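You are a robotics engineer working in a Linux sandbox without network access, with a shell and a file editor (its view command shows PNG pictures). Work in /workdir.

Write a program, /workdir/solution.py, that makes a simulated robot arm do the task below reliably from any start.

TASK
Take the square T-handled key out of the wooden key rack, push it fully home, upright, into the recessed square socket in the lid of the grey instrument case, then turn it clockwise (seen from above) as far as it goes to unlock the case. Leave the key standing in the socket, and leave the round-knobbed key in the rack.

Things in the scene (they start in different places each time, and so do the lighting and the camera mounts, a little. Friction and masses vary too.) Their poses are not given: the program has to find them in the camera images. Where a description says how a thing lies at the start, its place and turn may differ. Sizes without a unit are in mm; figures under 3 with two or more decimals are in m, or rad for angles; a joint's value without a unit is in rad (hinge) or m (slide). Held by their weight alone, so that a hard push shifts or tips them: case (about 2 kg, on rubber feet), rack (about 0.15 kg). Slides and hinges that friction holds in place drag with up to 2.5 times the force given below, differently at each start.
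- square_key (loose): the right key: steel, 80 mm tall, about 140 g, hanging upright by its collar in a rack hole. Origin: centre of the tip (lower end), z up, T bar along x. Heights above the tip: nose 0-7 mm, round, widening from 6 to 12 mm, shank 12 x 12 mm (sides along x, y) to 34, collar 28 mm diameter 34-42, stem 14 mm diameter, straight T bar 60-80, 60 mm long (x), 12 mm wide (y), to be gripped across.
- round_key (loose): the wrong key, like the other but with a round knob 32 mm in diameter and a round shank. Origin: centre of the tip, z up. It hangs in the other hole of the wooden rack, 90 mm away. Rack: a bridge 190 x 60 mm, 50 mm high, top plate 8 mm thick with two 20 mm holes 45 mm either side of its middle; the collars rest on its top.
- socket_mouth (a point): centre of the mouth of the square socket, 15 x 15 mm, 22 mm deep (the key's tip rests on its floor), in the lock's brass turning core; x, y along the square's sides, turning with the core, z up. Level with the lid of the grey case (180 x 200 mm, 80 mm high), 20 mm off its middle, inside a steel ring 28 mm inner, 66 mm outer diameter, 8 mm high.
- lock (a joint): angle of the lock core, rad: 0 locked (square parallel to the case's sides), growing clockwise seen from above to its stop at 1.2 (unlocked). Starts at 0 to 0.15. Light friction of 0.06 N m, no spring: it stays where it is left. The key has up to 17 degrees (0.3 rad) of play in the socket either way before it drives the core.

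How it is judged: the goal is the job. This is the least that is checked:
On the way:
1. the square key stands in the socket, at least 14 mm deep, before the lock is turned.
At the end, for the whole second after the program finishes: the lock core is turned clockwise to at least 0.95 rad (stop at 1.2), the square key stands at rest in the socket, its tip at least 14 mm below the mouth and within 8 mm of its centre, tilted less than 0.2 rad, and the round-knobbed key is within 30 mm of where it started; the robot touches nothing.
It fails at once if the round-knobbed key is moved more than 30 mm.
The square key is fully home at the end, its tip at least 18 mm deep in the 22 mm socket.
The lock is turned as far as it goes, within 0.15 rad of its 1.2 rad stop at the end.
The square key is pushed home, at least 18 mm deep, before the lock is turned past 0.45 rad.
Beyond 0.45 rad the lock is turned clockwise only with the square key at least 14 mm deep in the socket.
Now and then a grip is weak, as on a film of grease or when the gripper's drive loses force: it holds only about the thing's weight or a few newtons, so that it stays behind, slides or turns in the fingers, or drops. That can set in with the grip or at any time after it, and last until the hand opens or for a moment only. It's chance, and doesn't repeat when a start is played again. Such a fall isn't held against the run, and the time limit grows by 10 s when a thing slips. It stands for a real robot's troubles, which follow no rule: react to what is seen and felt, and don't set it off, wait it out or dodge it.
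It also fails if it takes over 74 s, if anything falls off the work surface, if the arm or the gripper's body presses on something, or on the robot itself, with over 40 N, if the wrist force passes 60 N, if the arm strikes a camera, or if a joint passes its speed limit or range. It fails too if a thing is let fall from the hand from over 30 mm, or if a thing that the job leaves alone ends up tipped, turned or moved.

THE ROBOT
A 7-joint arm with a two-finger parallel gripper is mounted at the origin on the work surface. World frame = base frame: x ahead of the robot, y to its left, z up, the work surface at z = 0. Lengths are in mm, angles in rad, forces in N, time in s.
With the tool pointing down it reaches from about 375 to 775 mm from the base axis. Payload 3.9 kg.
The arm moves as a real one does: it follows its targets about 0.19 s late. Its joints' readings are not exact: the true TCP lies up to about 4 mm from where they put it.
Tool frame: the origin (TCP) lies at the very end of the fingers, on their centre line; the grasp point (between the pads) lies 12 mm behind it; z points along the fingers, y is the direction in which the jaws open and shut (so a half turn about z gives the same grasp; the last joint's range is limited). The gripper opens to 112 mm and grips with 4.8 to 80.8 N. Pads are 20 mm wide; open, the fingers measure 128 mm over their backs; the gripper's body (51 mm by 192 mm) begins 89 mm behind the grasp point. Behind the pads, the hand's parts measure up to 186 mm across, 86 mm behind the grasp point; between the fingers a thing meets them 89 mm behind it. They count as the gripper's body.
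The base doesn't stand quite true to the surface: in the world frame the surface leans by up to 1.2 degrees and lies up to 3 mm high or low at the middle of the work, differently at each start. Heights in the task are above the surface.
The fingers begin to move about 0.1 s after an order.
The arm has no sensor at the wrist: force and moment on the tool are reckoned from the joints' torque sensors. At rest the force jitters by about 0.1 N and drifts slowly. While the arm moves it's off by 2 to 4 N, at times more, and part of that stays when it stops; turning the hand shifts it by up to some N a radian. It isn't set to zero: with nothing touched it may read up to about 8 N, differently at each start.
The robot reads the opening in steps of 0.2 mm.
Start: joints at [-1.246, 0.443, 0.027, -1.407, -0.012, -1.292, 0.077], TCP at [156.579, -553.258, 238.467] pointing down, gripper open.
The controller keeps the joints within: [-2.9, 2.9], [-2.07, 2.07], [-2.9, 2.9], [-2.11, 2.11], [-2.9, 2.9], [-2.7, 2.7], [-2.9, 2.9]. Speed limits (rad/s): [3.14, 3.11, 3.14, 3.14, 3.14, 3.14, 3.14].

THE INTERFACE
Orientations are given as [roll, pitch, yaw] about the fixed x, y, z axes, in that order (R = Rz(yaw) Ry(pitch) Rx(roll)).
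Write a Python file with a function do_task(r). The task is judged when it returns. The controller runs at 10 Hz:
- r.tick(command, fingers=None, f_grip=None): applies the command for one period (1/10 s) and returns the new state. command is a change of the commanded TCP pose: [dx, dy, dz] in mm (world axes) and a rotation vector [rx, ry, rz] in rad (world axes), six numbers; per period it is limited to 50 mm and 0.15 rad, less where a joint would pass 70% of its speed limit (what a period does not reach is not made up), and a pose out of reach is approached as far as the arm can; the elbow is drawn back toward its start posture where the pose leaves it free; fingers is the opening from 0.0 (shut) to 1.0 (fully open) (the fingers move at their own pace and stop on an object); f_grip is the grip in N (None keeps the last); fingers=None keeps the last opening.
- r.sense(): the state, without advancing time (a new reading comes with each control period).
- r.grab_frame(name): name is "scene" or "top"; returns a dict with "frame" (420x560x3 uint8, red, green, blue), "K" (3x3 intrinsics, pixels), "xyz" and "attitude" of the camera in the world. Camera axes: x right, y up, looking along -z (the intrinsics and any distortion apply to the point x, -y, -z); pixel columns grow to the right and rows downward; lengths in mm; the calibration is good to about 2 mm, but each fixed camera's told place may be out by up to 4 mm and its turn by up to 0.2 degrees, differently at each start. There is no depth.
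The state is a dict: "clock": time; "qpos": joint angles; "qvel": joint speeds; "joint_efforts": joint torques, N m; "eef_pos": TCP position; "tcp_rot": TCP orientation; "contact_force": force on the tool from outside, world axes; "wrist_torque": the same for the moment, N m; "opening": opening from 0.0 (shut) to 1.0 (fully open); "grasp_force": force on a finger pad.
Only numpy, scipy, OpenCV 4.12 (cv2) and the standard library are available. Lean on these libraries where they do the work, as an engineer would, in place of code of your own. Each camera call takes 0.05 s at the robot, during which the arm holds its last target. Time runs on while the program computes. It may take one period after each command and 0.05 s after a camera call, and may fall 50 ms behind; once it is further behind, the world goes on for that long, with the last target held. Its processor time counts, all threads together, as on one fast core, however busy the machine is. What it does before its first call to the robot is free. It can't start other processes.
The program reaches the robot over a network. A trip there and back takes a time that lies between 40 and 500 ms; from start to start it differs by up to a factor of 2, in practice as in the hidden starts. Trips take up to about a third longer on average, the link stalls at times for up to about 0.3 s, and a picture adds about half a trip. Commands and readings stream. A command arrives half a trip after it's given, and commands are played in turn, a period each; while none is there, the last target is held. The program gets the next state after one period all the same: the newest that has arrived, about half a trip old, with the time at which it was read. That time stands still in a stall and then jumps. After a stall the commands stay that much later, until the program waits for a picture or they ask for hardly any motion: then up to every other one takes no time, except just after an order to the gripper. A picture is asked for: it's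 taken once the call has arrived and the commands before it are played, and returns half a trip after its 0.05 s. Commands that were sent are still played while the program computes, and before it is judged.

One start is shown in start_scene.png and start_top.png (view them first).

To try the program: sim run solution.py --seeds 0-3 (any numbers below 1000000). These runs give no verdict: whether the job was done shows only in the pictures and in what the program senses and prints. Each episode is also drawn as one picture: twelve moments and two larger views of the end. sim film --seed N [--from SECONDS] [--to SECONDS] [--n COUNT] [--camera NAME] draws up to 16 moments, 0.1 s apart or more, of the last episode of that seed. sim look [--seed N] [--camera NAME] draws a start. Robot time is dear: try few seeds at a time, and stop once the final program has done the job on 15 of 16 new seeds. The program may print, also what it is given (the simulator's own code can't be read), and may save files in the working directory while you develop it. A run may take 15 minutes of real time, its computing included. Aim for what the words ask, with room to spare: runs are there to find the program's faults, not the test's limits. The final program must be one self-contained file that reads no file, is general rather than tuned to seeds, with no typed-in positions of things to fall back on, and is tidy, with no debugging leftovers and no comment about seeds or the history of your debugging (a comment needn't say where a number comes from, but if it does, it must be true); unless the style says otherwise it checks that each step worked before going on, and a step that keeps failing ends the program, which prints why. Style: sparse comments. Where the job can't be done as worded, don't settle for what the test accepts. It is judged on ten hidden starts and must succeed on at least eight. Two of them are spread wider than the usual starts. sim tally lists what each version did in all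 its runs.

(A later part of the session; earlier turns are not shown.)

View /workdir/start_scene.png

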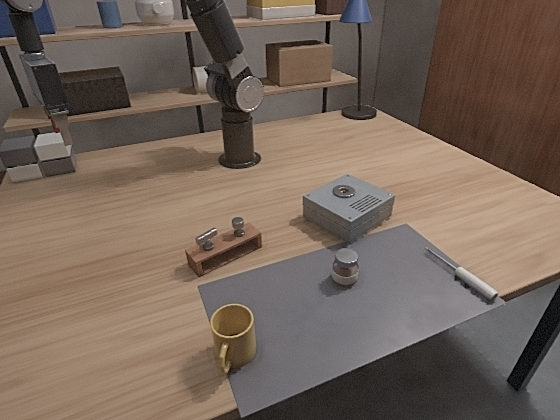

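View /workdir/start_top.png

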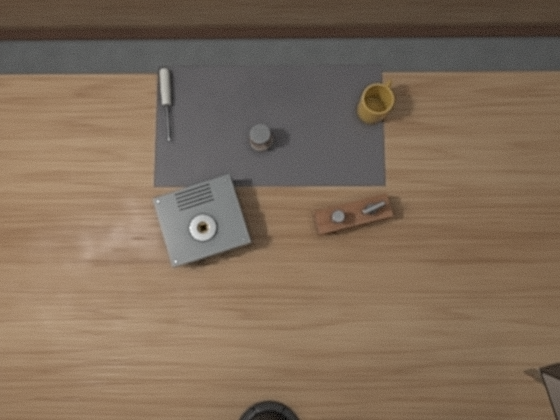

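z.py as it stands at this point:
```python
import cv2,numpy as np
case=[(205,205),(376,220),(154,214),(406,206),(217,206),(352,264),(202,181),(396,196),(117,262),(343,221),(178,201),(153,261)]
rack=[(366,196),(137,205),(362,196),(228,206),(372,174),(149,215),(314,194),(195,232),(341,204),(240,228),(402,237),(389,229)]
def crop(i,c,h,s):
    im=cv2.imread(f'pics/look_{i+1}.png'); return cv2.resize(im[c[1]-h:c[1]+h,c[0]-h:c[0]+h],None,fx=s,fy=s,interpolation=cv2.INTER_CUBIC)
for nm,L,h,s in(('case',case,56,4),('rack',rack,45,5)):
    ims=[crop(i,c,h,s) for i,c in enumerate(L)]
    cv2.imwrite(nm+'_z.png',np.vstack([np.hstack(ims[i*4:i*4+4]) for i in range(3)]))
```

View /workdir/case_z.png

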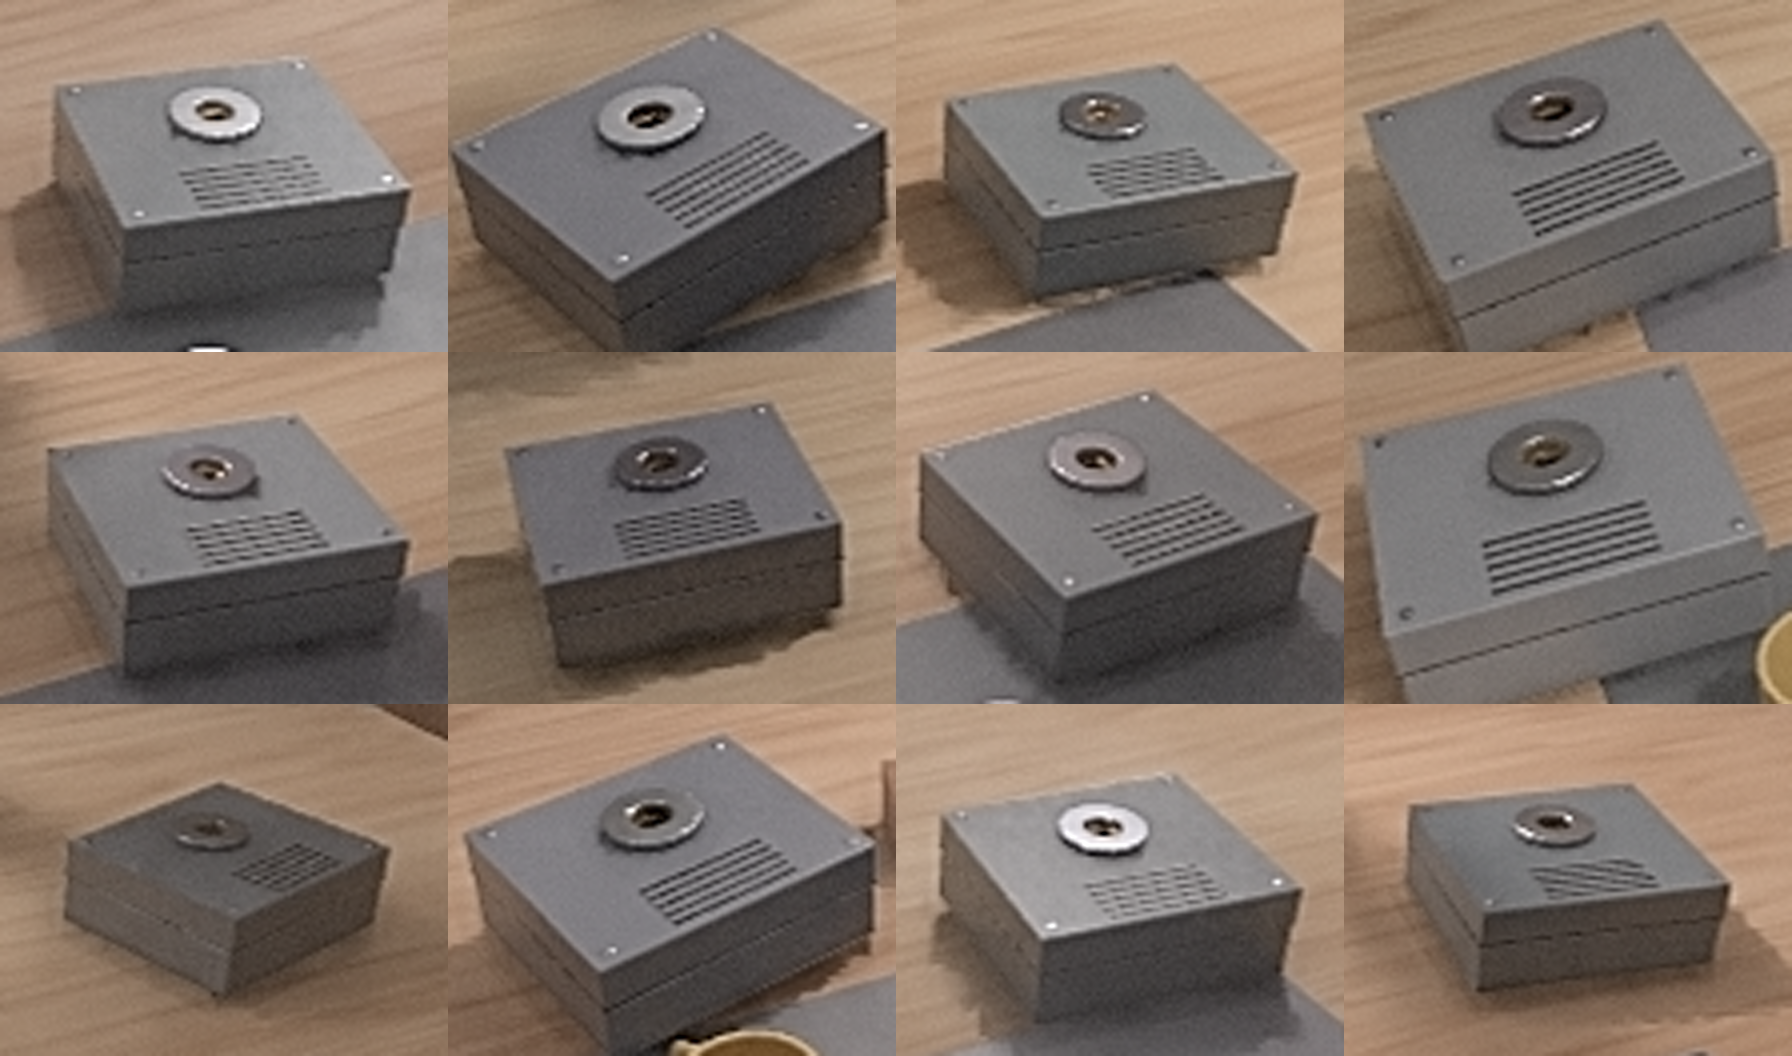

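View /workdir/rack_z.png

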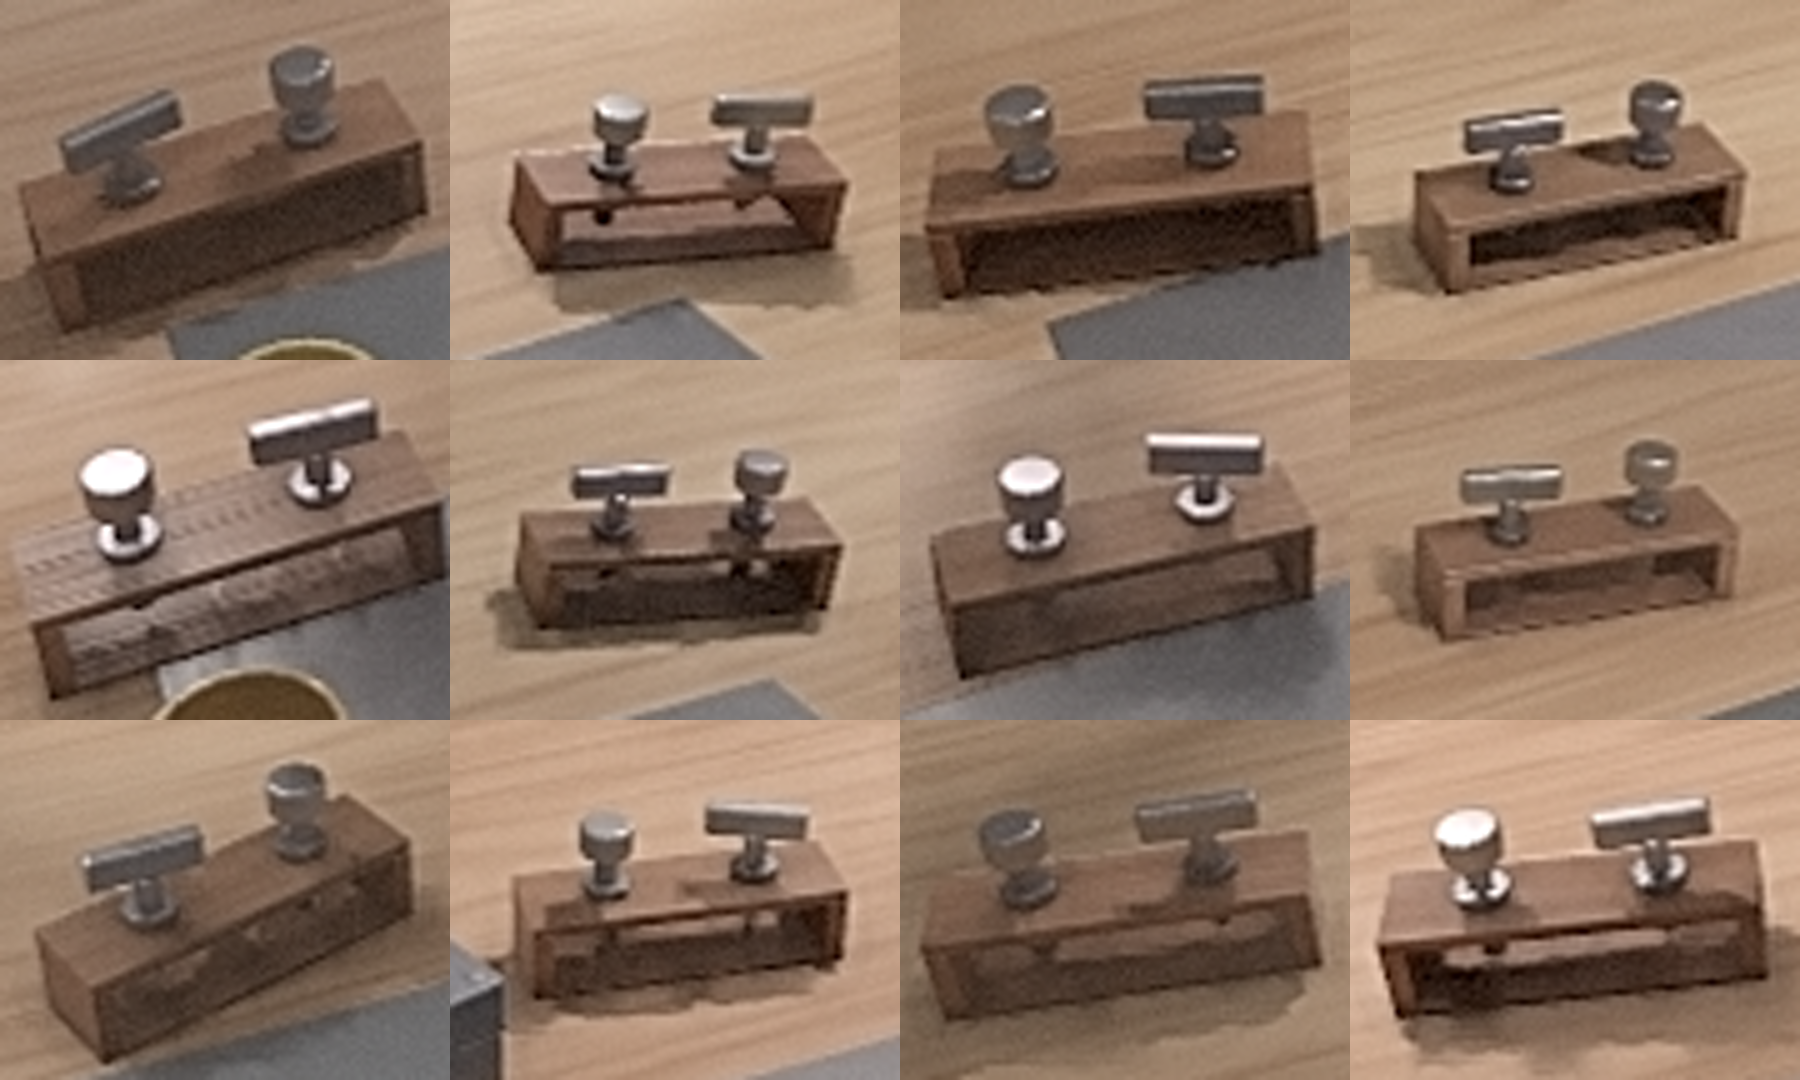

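```bash
cd /workdir; cat > vis.py <<'E'
import cv2
import numpy as np
from scipy.ndimage import map_coordinates
from scipy.optimize import minimize
from scipy.spatial.transform import Rotation

cv2.setNumThreads(1)

KEY_HEIGHT = 80.0
KEY_TOP_IN_RACK = 96.0
LID = 80.0
RING_TOP = 88.0
SOCKET_DEPTH = 22.0
WORK_AREA = ((250.0, 860.0), (-560.0, 560.0))
CELL = 2.5


class Failure(Exception):
    pass


def rot_z(angle):
    return Rotation.from_euler("z", angle).as_matrix()


def wrap(angle, period=2 * np.pi):
    return (angle + period / 2) % period - period / 2


class View:
    """One or more frames of a fixed camera, averaged."""

    def __init__(self, shots):
        self.image = np.mean([s["frame"] for s in shots], axis=0).astype(np.float32)
        self.K = np.asarray(shots[0]["K"], float)
        self.origin = np.asarray(shots[0]["xyz"], float)
        self.R = Rotation.from_euler("xyz", shots[0]["attitude"]).as_matrix() * [1, -1, -1]
        self.log = np.log(cv2.GaussianBlur(self.image, (0, 0), 0.7) + 12)
        mix = np.array([[1 / 3, 1 / 3, 1 / 3], [1.5, 0, -1.5], [1, -2, 1]], np.float32)
        channels = cv2.transform(self.log, mix)
        self.gradient = np.dstack([cv2.Scharr(channels, -1, 1, 0), cv2.Scharr(channels, -1, 0, 1)]) / 32

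    def project(self, points):
        p = (points - self.origin) @ self.R @ self.K.T
        return p[..., :2] / p[..., 2:]

    def ray(self, point):
        d = point - self.origin
        return d / np.linalg.norm(d)

    def plan(self, image, height):
        """The image as a map of the work area at a height: columns along x, rows along y."""
        (x0, x1), (y0, y1) = WORK_AREA
        plane = np.array([[CELL, 0, x0], [0, CELL, y0], [0, 0, height]]) - np.outer(self.origin, [0, 0, 1])
        size = (int((x1 - x0) / CELL), int((y1 - y0) / CELL))
        return cv2.warpPerspective(image, self.K @ self.R.T @ plane, size,
                                   flags=cv2.INTER_LINEAR | cv2.WARP_INVERSE_MAP, borderMode=cv2.BORDER_REPLICATE)

    def warmth(self):
        """Near 0 on steel and grey paint, about 0.5 on wood, whatever the shade."""
        return self.log[..., 0] - self.log[..., 2]

    def edge_strength(self, uv, normals):
        """Mean contrast across edge points uv (..., n, 2)."""
        flat = uv.reshape(-1, uv.shape[-2], 2).astype(np.float32)
        g = [cv2.remap(self.gradient[..., i:i + 3].copy() if False else self._g[i], flat, None, cv2.INTER_LINEAR) for i in (0, 1)]
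        across = g[0] * normals[..., 0, None] + g[1] * normals[..., 1, None]
        return np.tanh(np.linalg.norm(across, axis=-1) / 0.15).mean(axis=-1).reshape(uv.shape[:-2])

    @property
    def _g(self):
        if not hasattr(self,'gg'): self.gg=[self.gradient[..., :3].copy(), self.gradient[..., 3:].copy()]
        return self.gg


def stencil(shape, half, angle):
    """Samples shape(x, y), turned by angle, on the cells of a plan."""
    n = int(half / CELL)
    fine = (np.arange(2 * (2 * n + 1)) - 2 * n - 0.5) * CELL / 2
    x, y = np.meshgrid(fine, fine)
    c, s = np.cos(angle), np.sin(angle)
    values = shape(c * x + s * y, c * y - s * x).astype(np.float32)
    return cv2.resize(values, (2 * n + 1, 2 * n + 1), interpolation=cv2.INTER_AREA)


def mean_under(plan, shape, half, angle=0.0):
    kernel = stencil(shape, half, angle)
    return cv2.filter2D(plan, -1, kernel / kernel.sum(), borderType=cv2.BORDER_REPLICATE)


def annulus(inner, outer):
    return lambda x, y: (np.hypot(x, y) >= inner) & (np.hypot(x, y) < outer)


def peaks(score, count):
    rows, cols = np.nonzero(score == cv2.dilate(score, np.ones((11, 11), np.uint8)))
    order = np.argsort(-score[rows, cols])[:count]
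    return [(rows[i], cols[i]) for i in order]


def cell_point(cell, height):
    return np.array([WORK_AREA[0][0] + CELL * cell[1], WORK_AREA[1][0] + CELL * cell[0], height])


def segment(a, b, step=3.0):
    """Rows of [point, tangent] along a straight edge."""
    a, b = np.array(a, float), np.array(b, float)
    length = np.linalg.norm(b - a)
    t = np.linspace(0.08, 0.92, max(2, int(length / step)))[:, None]
    return np.hstack([a + t * (b - a), np.tile((b - a) / length, (len(t), 1))])


def circle(radius, z, count):
    a = np.linspace(0, 2 * np.pi, count, endpoint=False)
    return np.column_stack([radius * np.cos(a), radius * np.sin(a), np.full(count, z), -np.sin(a), np.cos(a), 0 * a])


def box(xs, ys, zs):
    return np.array([(x, y, z) for x in xs for y in ys for z in zs], float)


def cylinder(radius, z0, z1):
    return np.vstack([circle(radius, z, 12)[:, :3] for z in (z0, z1)])


# The key's convex parts, about the middle of the T bar's top.
KEY_PARTS = [box((-30, 30), (-6, 6), (-20, 0)), cylinder(7, -38, -20), cylinder(14, -46, -38),
             box((-6, 6), (-6, 6), (-73, -46))]

# The lid's rim and the ring's bore, about the socket's mouth.
LID_CORNERS = [(-70, -100, 0), (110, -100, 0), (110, 100, 0), (-70, 100, 0)]
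CASE_EDGES = np.vstack([segment(LID_CORNERS[i - 1], LID_CORNERS[i], 5) for i in range(4)] + [circle(14, 8, 24)])


def outline(view, parts, position, R):
    """Edge points on the silhouette of a body made of convex parts."""
    pixels = [view.project(part @ R.T + position).astype(np.float32) for part in parts]
    hulls = [cv2.convexHull(p, returnPoints=False).ravel() for p in pixels]
    edges = []
    for i, (part, hull) in enumerate(zip(parts, hulls)):
        own = np.vstack([segment(part[a], part[b]) for a, b in zip(hull, np.roll(hull, 1))])
        for edge, uv in zip(own, view.project(own[:, :3] @ R.T + position)):
            if all(cv2.pointPolygonTest(pixels[j][hulls[j]], tuple(uv), True) < -0.5 for j in range(len(parts)) if j != i):
                edges.append(edge)
    return np.array(edges)


def edge_score(view, edges, positions, R):
    points = edges[:, :3] @ R.T
    middle = positions.reshape(-1, 3).mean(axis=0)
    tangents = view.project(middle + points + edges[:, 3:] @ R.T) - view.project(middle + points)
    normals = tangents[:, ::-1] * [1, -1] / (np.linalg.norm(tangents, axis=1, keepdims=True) + 1e-9)
    return view.edge_strength(view.project(positions[..., None, :] + points), normals.astype(np.float32))


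def fit(view, edges, position, yaw, reach, turn, axes=np.eye(3)[:2], base=np.eye(3)):
    """Slides an edge model along two axes and turns it about z to where it suits the image best."""
    for span, swing, n in ((reach, turn, 2 * int(reach / 1.5) + 1), (1.5, min(turn, 0.04), 9)):
        offsets = np.stack(np.meshgrid(*[np.linspace(-span, span, n)] * 2), -1).reshape(-1, 2)
        positions = position + offsets @ axes
        yaws = yaw + np.linspace(-swing, swing, 9 if swing else 1)
        scores = np.array([edge_score(view, edges, positions, rot_z(a) @ base) for a in yaws])
        i, j = np.unravel_index(scores.argmax(), scores.shape)
        position, yaw = positions[j], yaws[i]
    return position, yaw, scores.max()


def triangulate(views, points):
    """The point nearest to each view's ray through its own estimate, and the rays' gap."""
    across = [np.eye(3) - np.outer(v.ray(p), v.ray(p)) for v, p in zip(views, points)]
    point = np.linalg.solve(sum(across), sum(a @ p for a, p in zip(across, points)))
    return point, sum(np.linalg.norm(a @ (point - p)) for a, p in zip(across, points))


def locate(top, scene, edges, position, yaw):
    """Adds the scene camera's view to a place found from above."""
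    seen, _, score = fit(scene, edges, position, yaw, 15, 0, scene.R.T[:2])
    point, gap = triangulate((top, scene), (position, seen))
    print('   scene',score.round(2),gap.round(1),(point-position).round(1))
    DBG.append((edges,seen,yaw))
    return point if score > 0.3 and gap < 14 else position

DBG=[]
def find_socket(top, scene):
    """Centre of the socket's mouth and the case's yaw."""
    light = top.plan(top.log.mean(axis=2), RING_TOP)
    warmth = top.plan(top.warmth(), RING_TOP)
    hole = mean_under(light, annulus(17, 29), 30) - mean_under(light, annulus(0, 11), 12)
    score = hole - 2 * np.abs(mean_under(warmth, annulus(20, 65), 66))
    found = []
    for cell in peaks(score, 3):
        centre = cell_point(cell, RING_TOP) - [0, 0, RING_TOP - LID]
        yaws = np.arange(-np.pi, np.pi, 0.04)
        near = centre + box((-2, 0, 2), (-2, 0, 2), (0,))
        yaw = yaws[np.argmax([edge_score(top, CASE_EDGES, near, rot_z(a)).max() for a in yaws])]
        found.append(fit(top, CASE_EDGES, centre, yaw, 4.5, 0.04))
        print('  case',score[cell].round(2),found[-1])
        found[-1]+=(score[cell],)
    position, yaw, quality,_ = max(found, key=lambda f: f[2]+f[3])
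    return position, yaw


def find_key(top, scene):
    """Middle of the top of the T bar, and the bar's yaw, for the key in the rack."""
    warmth = top.plan(top.warmth(), KEY_TOP_IN_RACK - 4)
    grey = np.clip(1 - warmth / np.percentile(warmth, 70), 0, 1).astype(np.float32)

    def bar(x, y):
        return (abs(x) < 29) & (abs(y) < 6)

    def beside(x, y):
        return (abs(x) < 40) & (abs(y) < 21) & ((abs(y) > 11) & (abs(x) > 12) | (abs(x) > 34))

    yaws = np.arange(0, np.pi, np.pi / 18)
    bars = np.array([mean_under(grey, bar, 32, a) - mean_under(grey, beside, 46, a) for a in yaws])
    knobs = mean_under(grey, annulus(0, 15), 16) - mean_under(grey, annulus(21, 29), 30)
    partner = cv2.dilate(knobs, (stencil(annulus(84, 96), 97, 0) > 0.5).astype(np.uint8))
    best = bars.max(axis=0)
    score = best + np.minimum(partner, 0.5) - 0.5*np.maximum(knobs,0)
    cells = peaks(score, 3)
    print('  key',[(round(float(best[c]),2),round(float(partner[c]),2),round(float(knobs[c]),2),round(float(score[c]),2)) for c in cells])
    cell=cells[0]
    position, yaw = cell_point(cell, KEY_TOP_IN_RACK), yaws[bars[:, cell[0], cell[1]].argmax()]
    edges = outline(top, KEY_PARTS[:1], position, rot_z(yaw))
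    position, yaw, quality = fit(top, edges, position, yaw, 4.5, 0.16)
    print('  ',position,yaw,quality)
    return position, yaw
E
cat > tv.py <<'E'
import pickle,glob,time,sys
from vis import *
np.set_printoptions(precision=1,suppress=True)
caps=[pickle.load(open(f,'rb')) for f in sorted(glob.glob('data/cap*'))]
def draw(v,edges,p,yaw,h,s):
    uv=v.project(edges[:,:3]@rot_z(yaw).T+p); c=v.project(p).astype(int)
    im=np.pad(v.image,((h,h),(h,h),(0,0)))[c[1]:c[1]+2*h,c[0]:c[0]+2*h,::-1].astype(np.uint8)
    im=cv2.resize(im,None,fx=s,fy=s,interpolation=cv2.INTER_CUBIC)
    for q in (uv-c+h+.5)*s-.5: cv2.circle(im,tuple(int(round(a)) for a in q),1,(0,0,255),-1)
    return im
if __name__=='__main__':
  out=[]
  for i in range(12):
    sh=dict(caps[0]['top'][0]); sh['frame']=cv2.imread(f'pics/look_{i+1}.png')[...,::-1]
    t=time.process_time(); top=View([sh]); print(i)
    p,y=find_socket(top,None); k,ky=find_key(top,None); print(time.process_time()-t)
    out.append(np.hstack([draw(top,CASE_EDGES,p,y,60,2.5),draw(top,outline(top,KEY_PARTS[:3],k,rot_z(ky)),k,ky,20,7.5)]))
  cv2.imwrite('o.png',np.vstack([np.hstack(out[i*3:i*3+3]) for i in range(4)]))
E
python3 tv.py
```

View /workdir/o.png

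```text
0
  case 0.92 (array([562.2, 161.6,  80. ]), np.float64(-0.20159265358979053), np.float32(0.65669864))
  case 0.25 (array([690.4, 178.8,  80. ]), np.float64(2.618407346410212), np.float32(0.19167358))
  case 0.21 (array([672.5,  87.9,  80. ]), np.float64(-2.4315926535897923), np.float32(0.2165042))
  key [(0.69, 0.8, 0.41, 0.98), (0.44, 0.8, 0.24, 0.82), (0.41, 0.62, 0.26, 0.78)]
   [ 583.2 -300.2   96. ] 1.8498621771937624 0.7841843
2.5660513880000004
1
  case 0.89 (array([ 515. , -265.8,   80. ]), np.float64(0.36840734641021), np.float32(0.66791606))
  case 0.21 (array([757.8,  53.6,  80. ]), np.float64(-3.111592653589793), np.float32(0.093344994))
  case 0.13 (array([ 624.6, -213.9,   80. ]), np.float64(-2.651592653589793), np.float32(0.2608201))
  key [(0.6, 0.75, 0.34, 0.93), (0.39, 0.75, 0.22, 0.78), (0.39, 0.66, 0.23, 0.77)]
   [586.9 402.   96. ] 1.1217304763960305 0.66036403
1.8857303290000003
2
  case 1.18 (array([541.4, 291. ,  80. ]), np.float64(-0.1915926535897905), np.float32(0.68537253))
  case 0.36 (array([849., 222.,  80.]), np.float64(-1.6215926535897918), np.float32(0.24665298))
  case 0.36 (array([835. , 226.5,  80. ]), np.float64(-1.6915926535897918), np.float32(0.19994979))
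  key [(0.55, 0.72, 0.33, 0.88), (0.33, 0.54, 0.18, 0.74), (0.29, 0.5, 0.1, 0.74)]
   [ 596.9 -200.    96. ] 1.2717304763960307 0.60966146
1.6895675620000006
3
  case 0.81 (array([ 549.2, -344.4,   80. ]), np.float64(0.09840734641020976), np.float32(0.60361654))
  case 0.21 (array([749.8, -34.2,  80. ]), np.float64(3.0984073464102124), np.float32(0.23920797))
  case 0.2 (array([768.8, -61.1,  80. ]), np.float64(-2.4415926535897925), np.float32(0.11402318))
  key [(0.64, 0.7, 0.46, 0.91), (0.39, 0.51, 0.29, 0.75), (0.27, 0.52, 0.13, 0.71)]
   [559.4  73.2  96. ] 1.3062634015954635 0.76048106
1.6270359670000012
4
  case 0.82 (array([558.6, 132.9,  80. ]), np.float64(-0.1915926535897905), np.float32(0.78625697))
  case 0.17 (array([689.9, 161.4,  80. ]), np.float64(1.548407346410211), np.float32(0.23117079))
  case 0.16 (array([856.4, 194.1,  80. ]), np.float64(-1.6215926535897918), np.float32(0.21200475))
  key [(0.61, 0.71, 0.38, 0.92), (0.4, 0.48, 0.22, 0.78), (0.38, 0.51, 0.23, 0.77)]
   [ 644.8 -227.1   96. ] 1.4907963267948965 0.6857983
1.6155145690000001
5
  case 0.8 (array([ 407.5, -202.6,   80. ]), np.float64(-0.03159265358979035), np.float32(0.6460695))
  case 0.35 (array([841. , 231.5,  80. ]), np.float64(-1.5015926535897917), np.float32(0.22084412))
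  case 0.25 (array([752.6, -50.8,  80. ]), np.float64(-2.2115926535897925), np.float32(0.12747236))
  key [(0.74, 0.77, 0.46, 1.01), (0.44, 0.65, 0.33, 0.78), (0.33, 0.42, 0.05, 0.72)]
   [530.  280.5  96. ] 1.2717304763960307 0.7982481
1.5784234860000002
6
  case 0.65 (array([625.5, 169.6,  80. ]), np.float64(-0.001592653589790348), np.float32(0.5697552))
  case 0.16 (array([682.6,  60.9,  80. ]), np.float64(0.048407346410209724), np.float32(0.1897311))
  case 0.15 (array([745.9,  83.8,  80. ]), np.float64(-2.7315926535897925), np.float32(0.15501484))
  key [(0.6, 0.66, 0.45, 0.88), (0.37, 0.64, 0.21, 0.77), (0.25, 0.57, 0.08, 0.71)]
   [596.1 -71.1  96. ] 1.0371975511965976 0.7478914
1.6268862410000011
7
  case 0.8 (array([ 576.8, -320.5,   80. ]), np.float64(-0.11159265358979042), np.float32(0.65567803))
  case 0.28 (array([ 744. , -106.5,   80. ]), np.float64(-2.861592653589793), np.float32(0.23172101))
  case 0.19 (array([747.5, -86. ,  80. ]), np.float64(-2.5615926535897926), np.float32(0.181782))
  key [(0.68, 0.74, 0.48, 0.94), (0.39, 0.56, 0.28, 0.75), (0.37, 0.51, 0.28, 0.73)]
   [487.5 159.6  96. ] 1.1071975511965977 0.80662984
1.3697840780000003
8
  case 0.96 (array([422.9, 383.6,  80. ]), np.float64(0.22840734641020988), np.float32(0.57396954))
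  case 0.21 (array([780.5,  21.5,  80. ]), np.float64(0.9884073464102106), np.float32(0.08658419))
  case 0.19 (array([819.4,   8.1,  80. ]), np.float64(0.2584073464102099), np.float32(0.13234366))
  key [(0.7, 0.83, 0.43, 0.99), (0.4, 0.52, 0.23, 0.79), (0.39, 0.6, 0.26, 0.76)]
   [ 574.2 -235.4   96. ] 1.5507963267948965 0.8256399
1.348143058999998
9
  case 0.85 (array([ 515. , -184.4,   80. ]), np.float64(0.2684073464102099), np.float32(0.6234958))
  case 0.11 (array([829.5, 234. ,  80. ]), np.float64(-1.5915926535897917), np.float32(0.23744331))
  case 0.11 (array([764. ,  10.5,  80. ]), np.float64(2.608407346410212), np.float32(0.09079454))
  key [(0.7, 0.73, 0.5, 0.95), (0.34, 0.54, 0.17, 0.75), (0.34, 0.5, 0.2, 0.74)]
   [512.9 134.   96. ] 1.0071975511965976 0.7832646
1.5649111770000026
10
  case 0.53 (array([573.8, 230.6,  80. ]), np.float64(-0.15159265358979043), np.float32(0.66363275))
  case 0.19 (array([821.8,   8.9,  80. ]), np.float64(-3.121592653589793), np.float32(0.101932816))
  case 0.09 (array([682.5, 157.4,  80. ]), np.float64(-2.3615926535897924), np.float32(0.16539803))
  key [(0.7, 0.8, 0.5, 0.95), (0.49, 0.62, 0.4, 0.79), (0.47, 0.45, 0.3, 0.77)]
   [ 481.5 -304.4   96. ] 1.3662634015954636 0.6647423
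1.6486149049999987
11
  case 0.94 (array([422.9, 293.2,  80. ]), np.float64(-0.1915926535897905), np.float32(0.70337313))
  case 0.13 (array([807.6, -43.5,  80. ]), np.float64(0.14840734641020983), np.float32(0.14340807))
  case 0.06 (array([741.5, -82.9,  80. ]), np.float64(-2.171592653589792), np.float32(0.12795754))
  key [(0.69, 0.75, 0.46, 0.96), (0.35, 0.54, 0.21, 0.75), (0.32, 0.39, 0.07, 0.67)]
   [ 502.5 -266.1   96. ] 1.4062634015954636 0.83507085
1.4118537360000012
```

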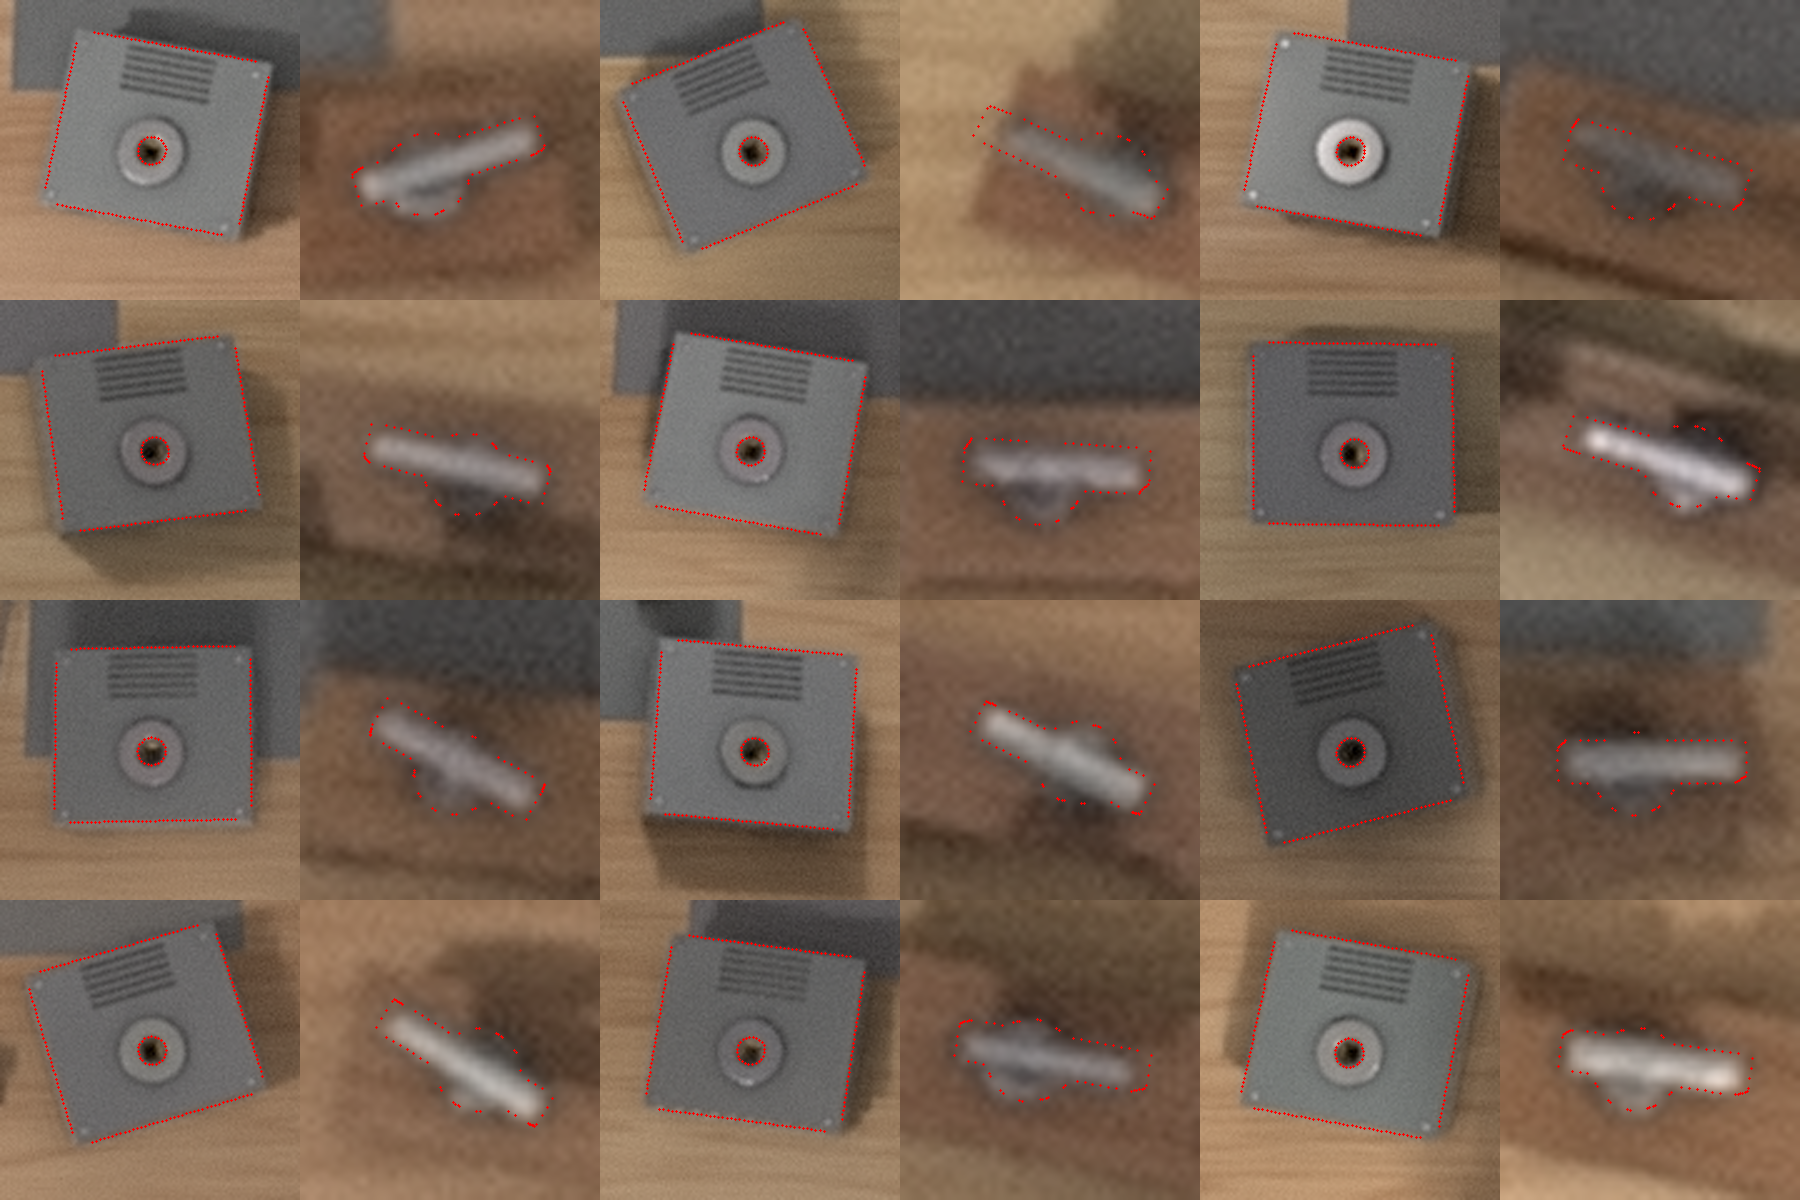

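```bash
cd /workdir; python3 - <<'E'
s=open('vis.py').read()
a=s.index("        self.gradient = np.dstack"); b=s.index("    def project")
s=s[:a]+'''        self.slopes = slopes(channels)
        self.warmth = self.log[..., 0] - self.log[..., 2]  # near 0 on steel and grey paint, whatever the shade
        self.warmth_slopes = slopes(cv2.GaussianBlur(self.warmth, (0, 0), 0.9))

'''+s[b:]
a=s.index("    def warmth(self)"); b=s.index("def stencil")
s=s[:a]+'''    def contrast(self, uv, normals):
        """How well image edges of any colour lie on points uv, 0 to 1."""
        gx, gy = (cv2.remap(g, uv, None, cv2.INTER_LINEAR) for g in self.slopes)
        across = gx * normals[:, :1] + gy * normals[:, 1:]
        return np.tanh(np.sqrt(np.einsum("...i,...i", across, across)) / 0.15).mean(axis=-1)

    def steel(self, uv, normals):
        """How well points uv part steel, inside, from wood, outside."""
        gx, gy = (cv2.remap(g, uv, None, cv2.INTER_LINEAR) for g in self.warmth_slopes)
        return 10 * (gx * normals[:, 0] + gy * normals[:, 1]).mean(axis=-1)


def slopes(image):
    return cv2.Scharr(image, -1, 1, 0, scale=1 / 32), cv2.Scharr(image, -1, 0, 1, scale=1 / 32)


'''+s[b:]
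s=s.replace("top.warmth()","top.warmth")
s=s.replace("def edge_score(view, edges, positions, R):","def edge_score(view, cue, edges, positions, R):")
s=s.replace("return view.edge_strength(view.project(positions[..., None, :] + points), normals.astype(np.float32))","return cue(view, view.project(positions[:, None] + points).astype(np.float32), normals.astype(np.float32))")
s=s.replace("def fit(view, edges,","def fit(view, cue, edges,").replace("edge_score(view, edges, positions, rot_z","edge_score(view, cue, edges, positions, rot_z")
s=s.replace("edge_score(top, CASE","edge_score(top, View.contrast, CASE").replace("fit(top, CASE","fit(top, View.contrast, CASE").replace("fit(top, edges","fit(top, View.steel, edges")
s=s.replace("def locate(top, scene, edges","def locate(top, scene, cue, edges").replace("fit(scene, edges","fit(scene, cue, edges")
s=s.replace("KEY_PARTS[:1], position","KEY_PARTS[:3], position").replace("def segment(a, b, step=3.0)","def segment(a, b, step=2.5)")
s=s.replace("t = np.linspace(0.08, 0.92, max(2, int(length / step)))[:, None]","count = max(1, round(length / step))\n    t = (np.arange(count)[:, None] + 0.5) / count")
s=s.replace("+ [circle(14, 8, 24)])","+ [circle(14, 8, 24), circle(33, 8, 40)])")
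s=s.replace("np.maximum(knobs,0)","np.maximum(knobs,0)*0")
open('vis.py','w').write(s)
E
python3 tv.py | grep -A1 key; cat > tv2.py <<'E'
from tv import *
import vis
out=[]
for c in caps:
    top,scene=View(c['top']),View(c['scene'])
    p,y=find_socket(top,None); k,ky=find_key(top,None)
    p2=locate(top,scene,View.contrast,CASE_EDGES,p,y); k2=locate(top,scene,View.steel,outline(scene,KEY_PARTS[:3],k,rot_z(ky)),k,ky)
    out.append(np.hstack([draw(top,CASE_EDGES,p,y,60,4),draw(top,outline(top,KEY_PARTS[:3],k,rot_z(ky)),k,ky,20,12),draw(scene,*vis.DBG[-2],60,4),draw(scene,*vis.DBG[-1],24,10)]))
cv2.imwrite('o2.png',np.vstack(out))
E
python3 tv2.py
```

View /workdir/o.png

View /workdir/o2.png

```text
  key [(0.72, 0.8, 0.51, 1.22), (0.51, 0.61, 0.8, 1.01), (0.44, 0.8, 0.26, 0.94)]
   [ 586.  -291.5   96. ] 2.1198621771937627 -0.10328503
--
  key [(0.62, 0.75, 0.38, 1.12), (0.49, 0.51, 0.75, 0.99), (0.41, 0.75, 0.27, 0.91)]
   [591. 389.  96.] 1.0217304763960307 -0.09616235
--
  key [(0.55, 0.72, 0.33, 1.05), (0.48, 0.43, 0.71, 0.91), (0.33, 0.54, 0.18, 0.83)]
   [ 589. -194.   96.] 1.1017304763960307 -0.09795754
--
  key [(0.64, 0.7, 0.46, 1.14), (0.5, 0.51, 0.68, 1.0), (0.29, 0.53, 0.17, 0.79)]
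   [551.5  78.5  96. ] 1.2462634015954637 -0.07522774
--
  key [(0.62, 0.71, 0.4, 1.12), (0.51, 0.48, 0.7, 0.99), (0.41, 0.48, 0.24, 0.89)]
   [ 636.5 -219.    96. ] 1.3707963267948966 -0.10871549
--
  key [(0.74, 0.77, 0.46, 1.24), (0.55, 0.58, 0.77, 1.05), (0.33, 0.42, 0.07, 0.75)]
   [536.  271.5  96. ] 1.0217304763960307 -0.043769307
--
  key [(0.6, 0.66, 0.45, 1.1), (0.42, 0.49, 0.66, 0.9), (0.38, 0.61, 0.22, 0.88)]
   [589. -64.  96.] 0.9271975511965976 -0.102708794
--
  key [(0.68, 0.74, 0.48, 1.18), (0.51, 0.55, 0.73, 1.01), (0.45, 0.32, 0.23, 0.77)]
   [493.5 154.   96. ] 0.9271975511965976 -0.13857065
--
  key [(0.73, 0.83, 0.52, 1.23), (0.53, 0.55, 0.83, 1.03), (0.4, 0.52, 0.23, 0.9)]
   [ 566.5 -226.5   96. ] 1.3707963267948966 -0.08427808
--
  key [(0.7, 0.73, 0.5, 1.2), (0.46, 0.57, 0.73, 0.96), (0.42, 0.33, 0.14, 0.75)]
   [518.5 126.5  96. ] 0.9271975511965976 -0.1312705
--
  key [(0.71, 0.8, 0.55, 1.21), (0.59, 0.63, 0.8, 1.09), (0.52, 0.45, 0.47, 0.98)]
   [ 474. -294.   96.] 1.1962634015954636 -0.10589276
--
  key [(0.7, 0.75, 0.5, 1.2), (0.48, 0.56, 0.75, 0.98), (0.41, 0.31, 0.25, 0.72)]
   [ 496.5 -256.5   96. ] 1.1962634015954636 -0.16188967
  case 0.89 (array([ 515. , -265.8,   80. ]), np.float64(0.36840734641021), np.float32(0.64812034))
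  case 0.21 (array([754. ,  54.8,  80. ]), np.float64(-2.5215926535897926), np.float32(0.090187736))
  case 0.12 (array([ 625. , -216.1,   80. ]), np.float64(-2.691592653589793), np.float32(0.22493716))
  key [(0.62, 0.75, 0.38, 1.12), (0.49, 0.51, 0.75, 0.99), (0.41, 0.75, 0.27, 0.91)]
   [591. 389.  96.] 1.0217304763960307 -0.09880832
   scene 0.79 4.8 [-0.1 -3.7 -6.3]
   scene 0.09 6.6 [  0.4   3.1 -16.6]
  case 0.91 (array([559.4, 146.4,  80. ]), np.float64(-0.1915926535897905), np.float32(0.6702988))
  case 0.25 (array([688. , 158.1,  80. ]), np.float64(2.628407346410212), np.float32(0.16329175))
  case 0.21 (array([773.8, -27.1,  80. ]), np.float64(1.388407346410211), np.float32(0.09611309))
  key [(0.71, 0.79, 0.46, 1.21), (0.5, 0.57, 0.79, 1.0), (0.44, 0.79, 0.26, 0.94)]
   [ 591.  -301.5   96. ] 2.1198621771937627 -0.13929284
   scene 0.73 2.3 [-2.1 -3.3 12.6]
   scene 0.07 2.7 [  1.8  -0.9 -10.4]
```

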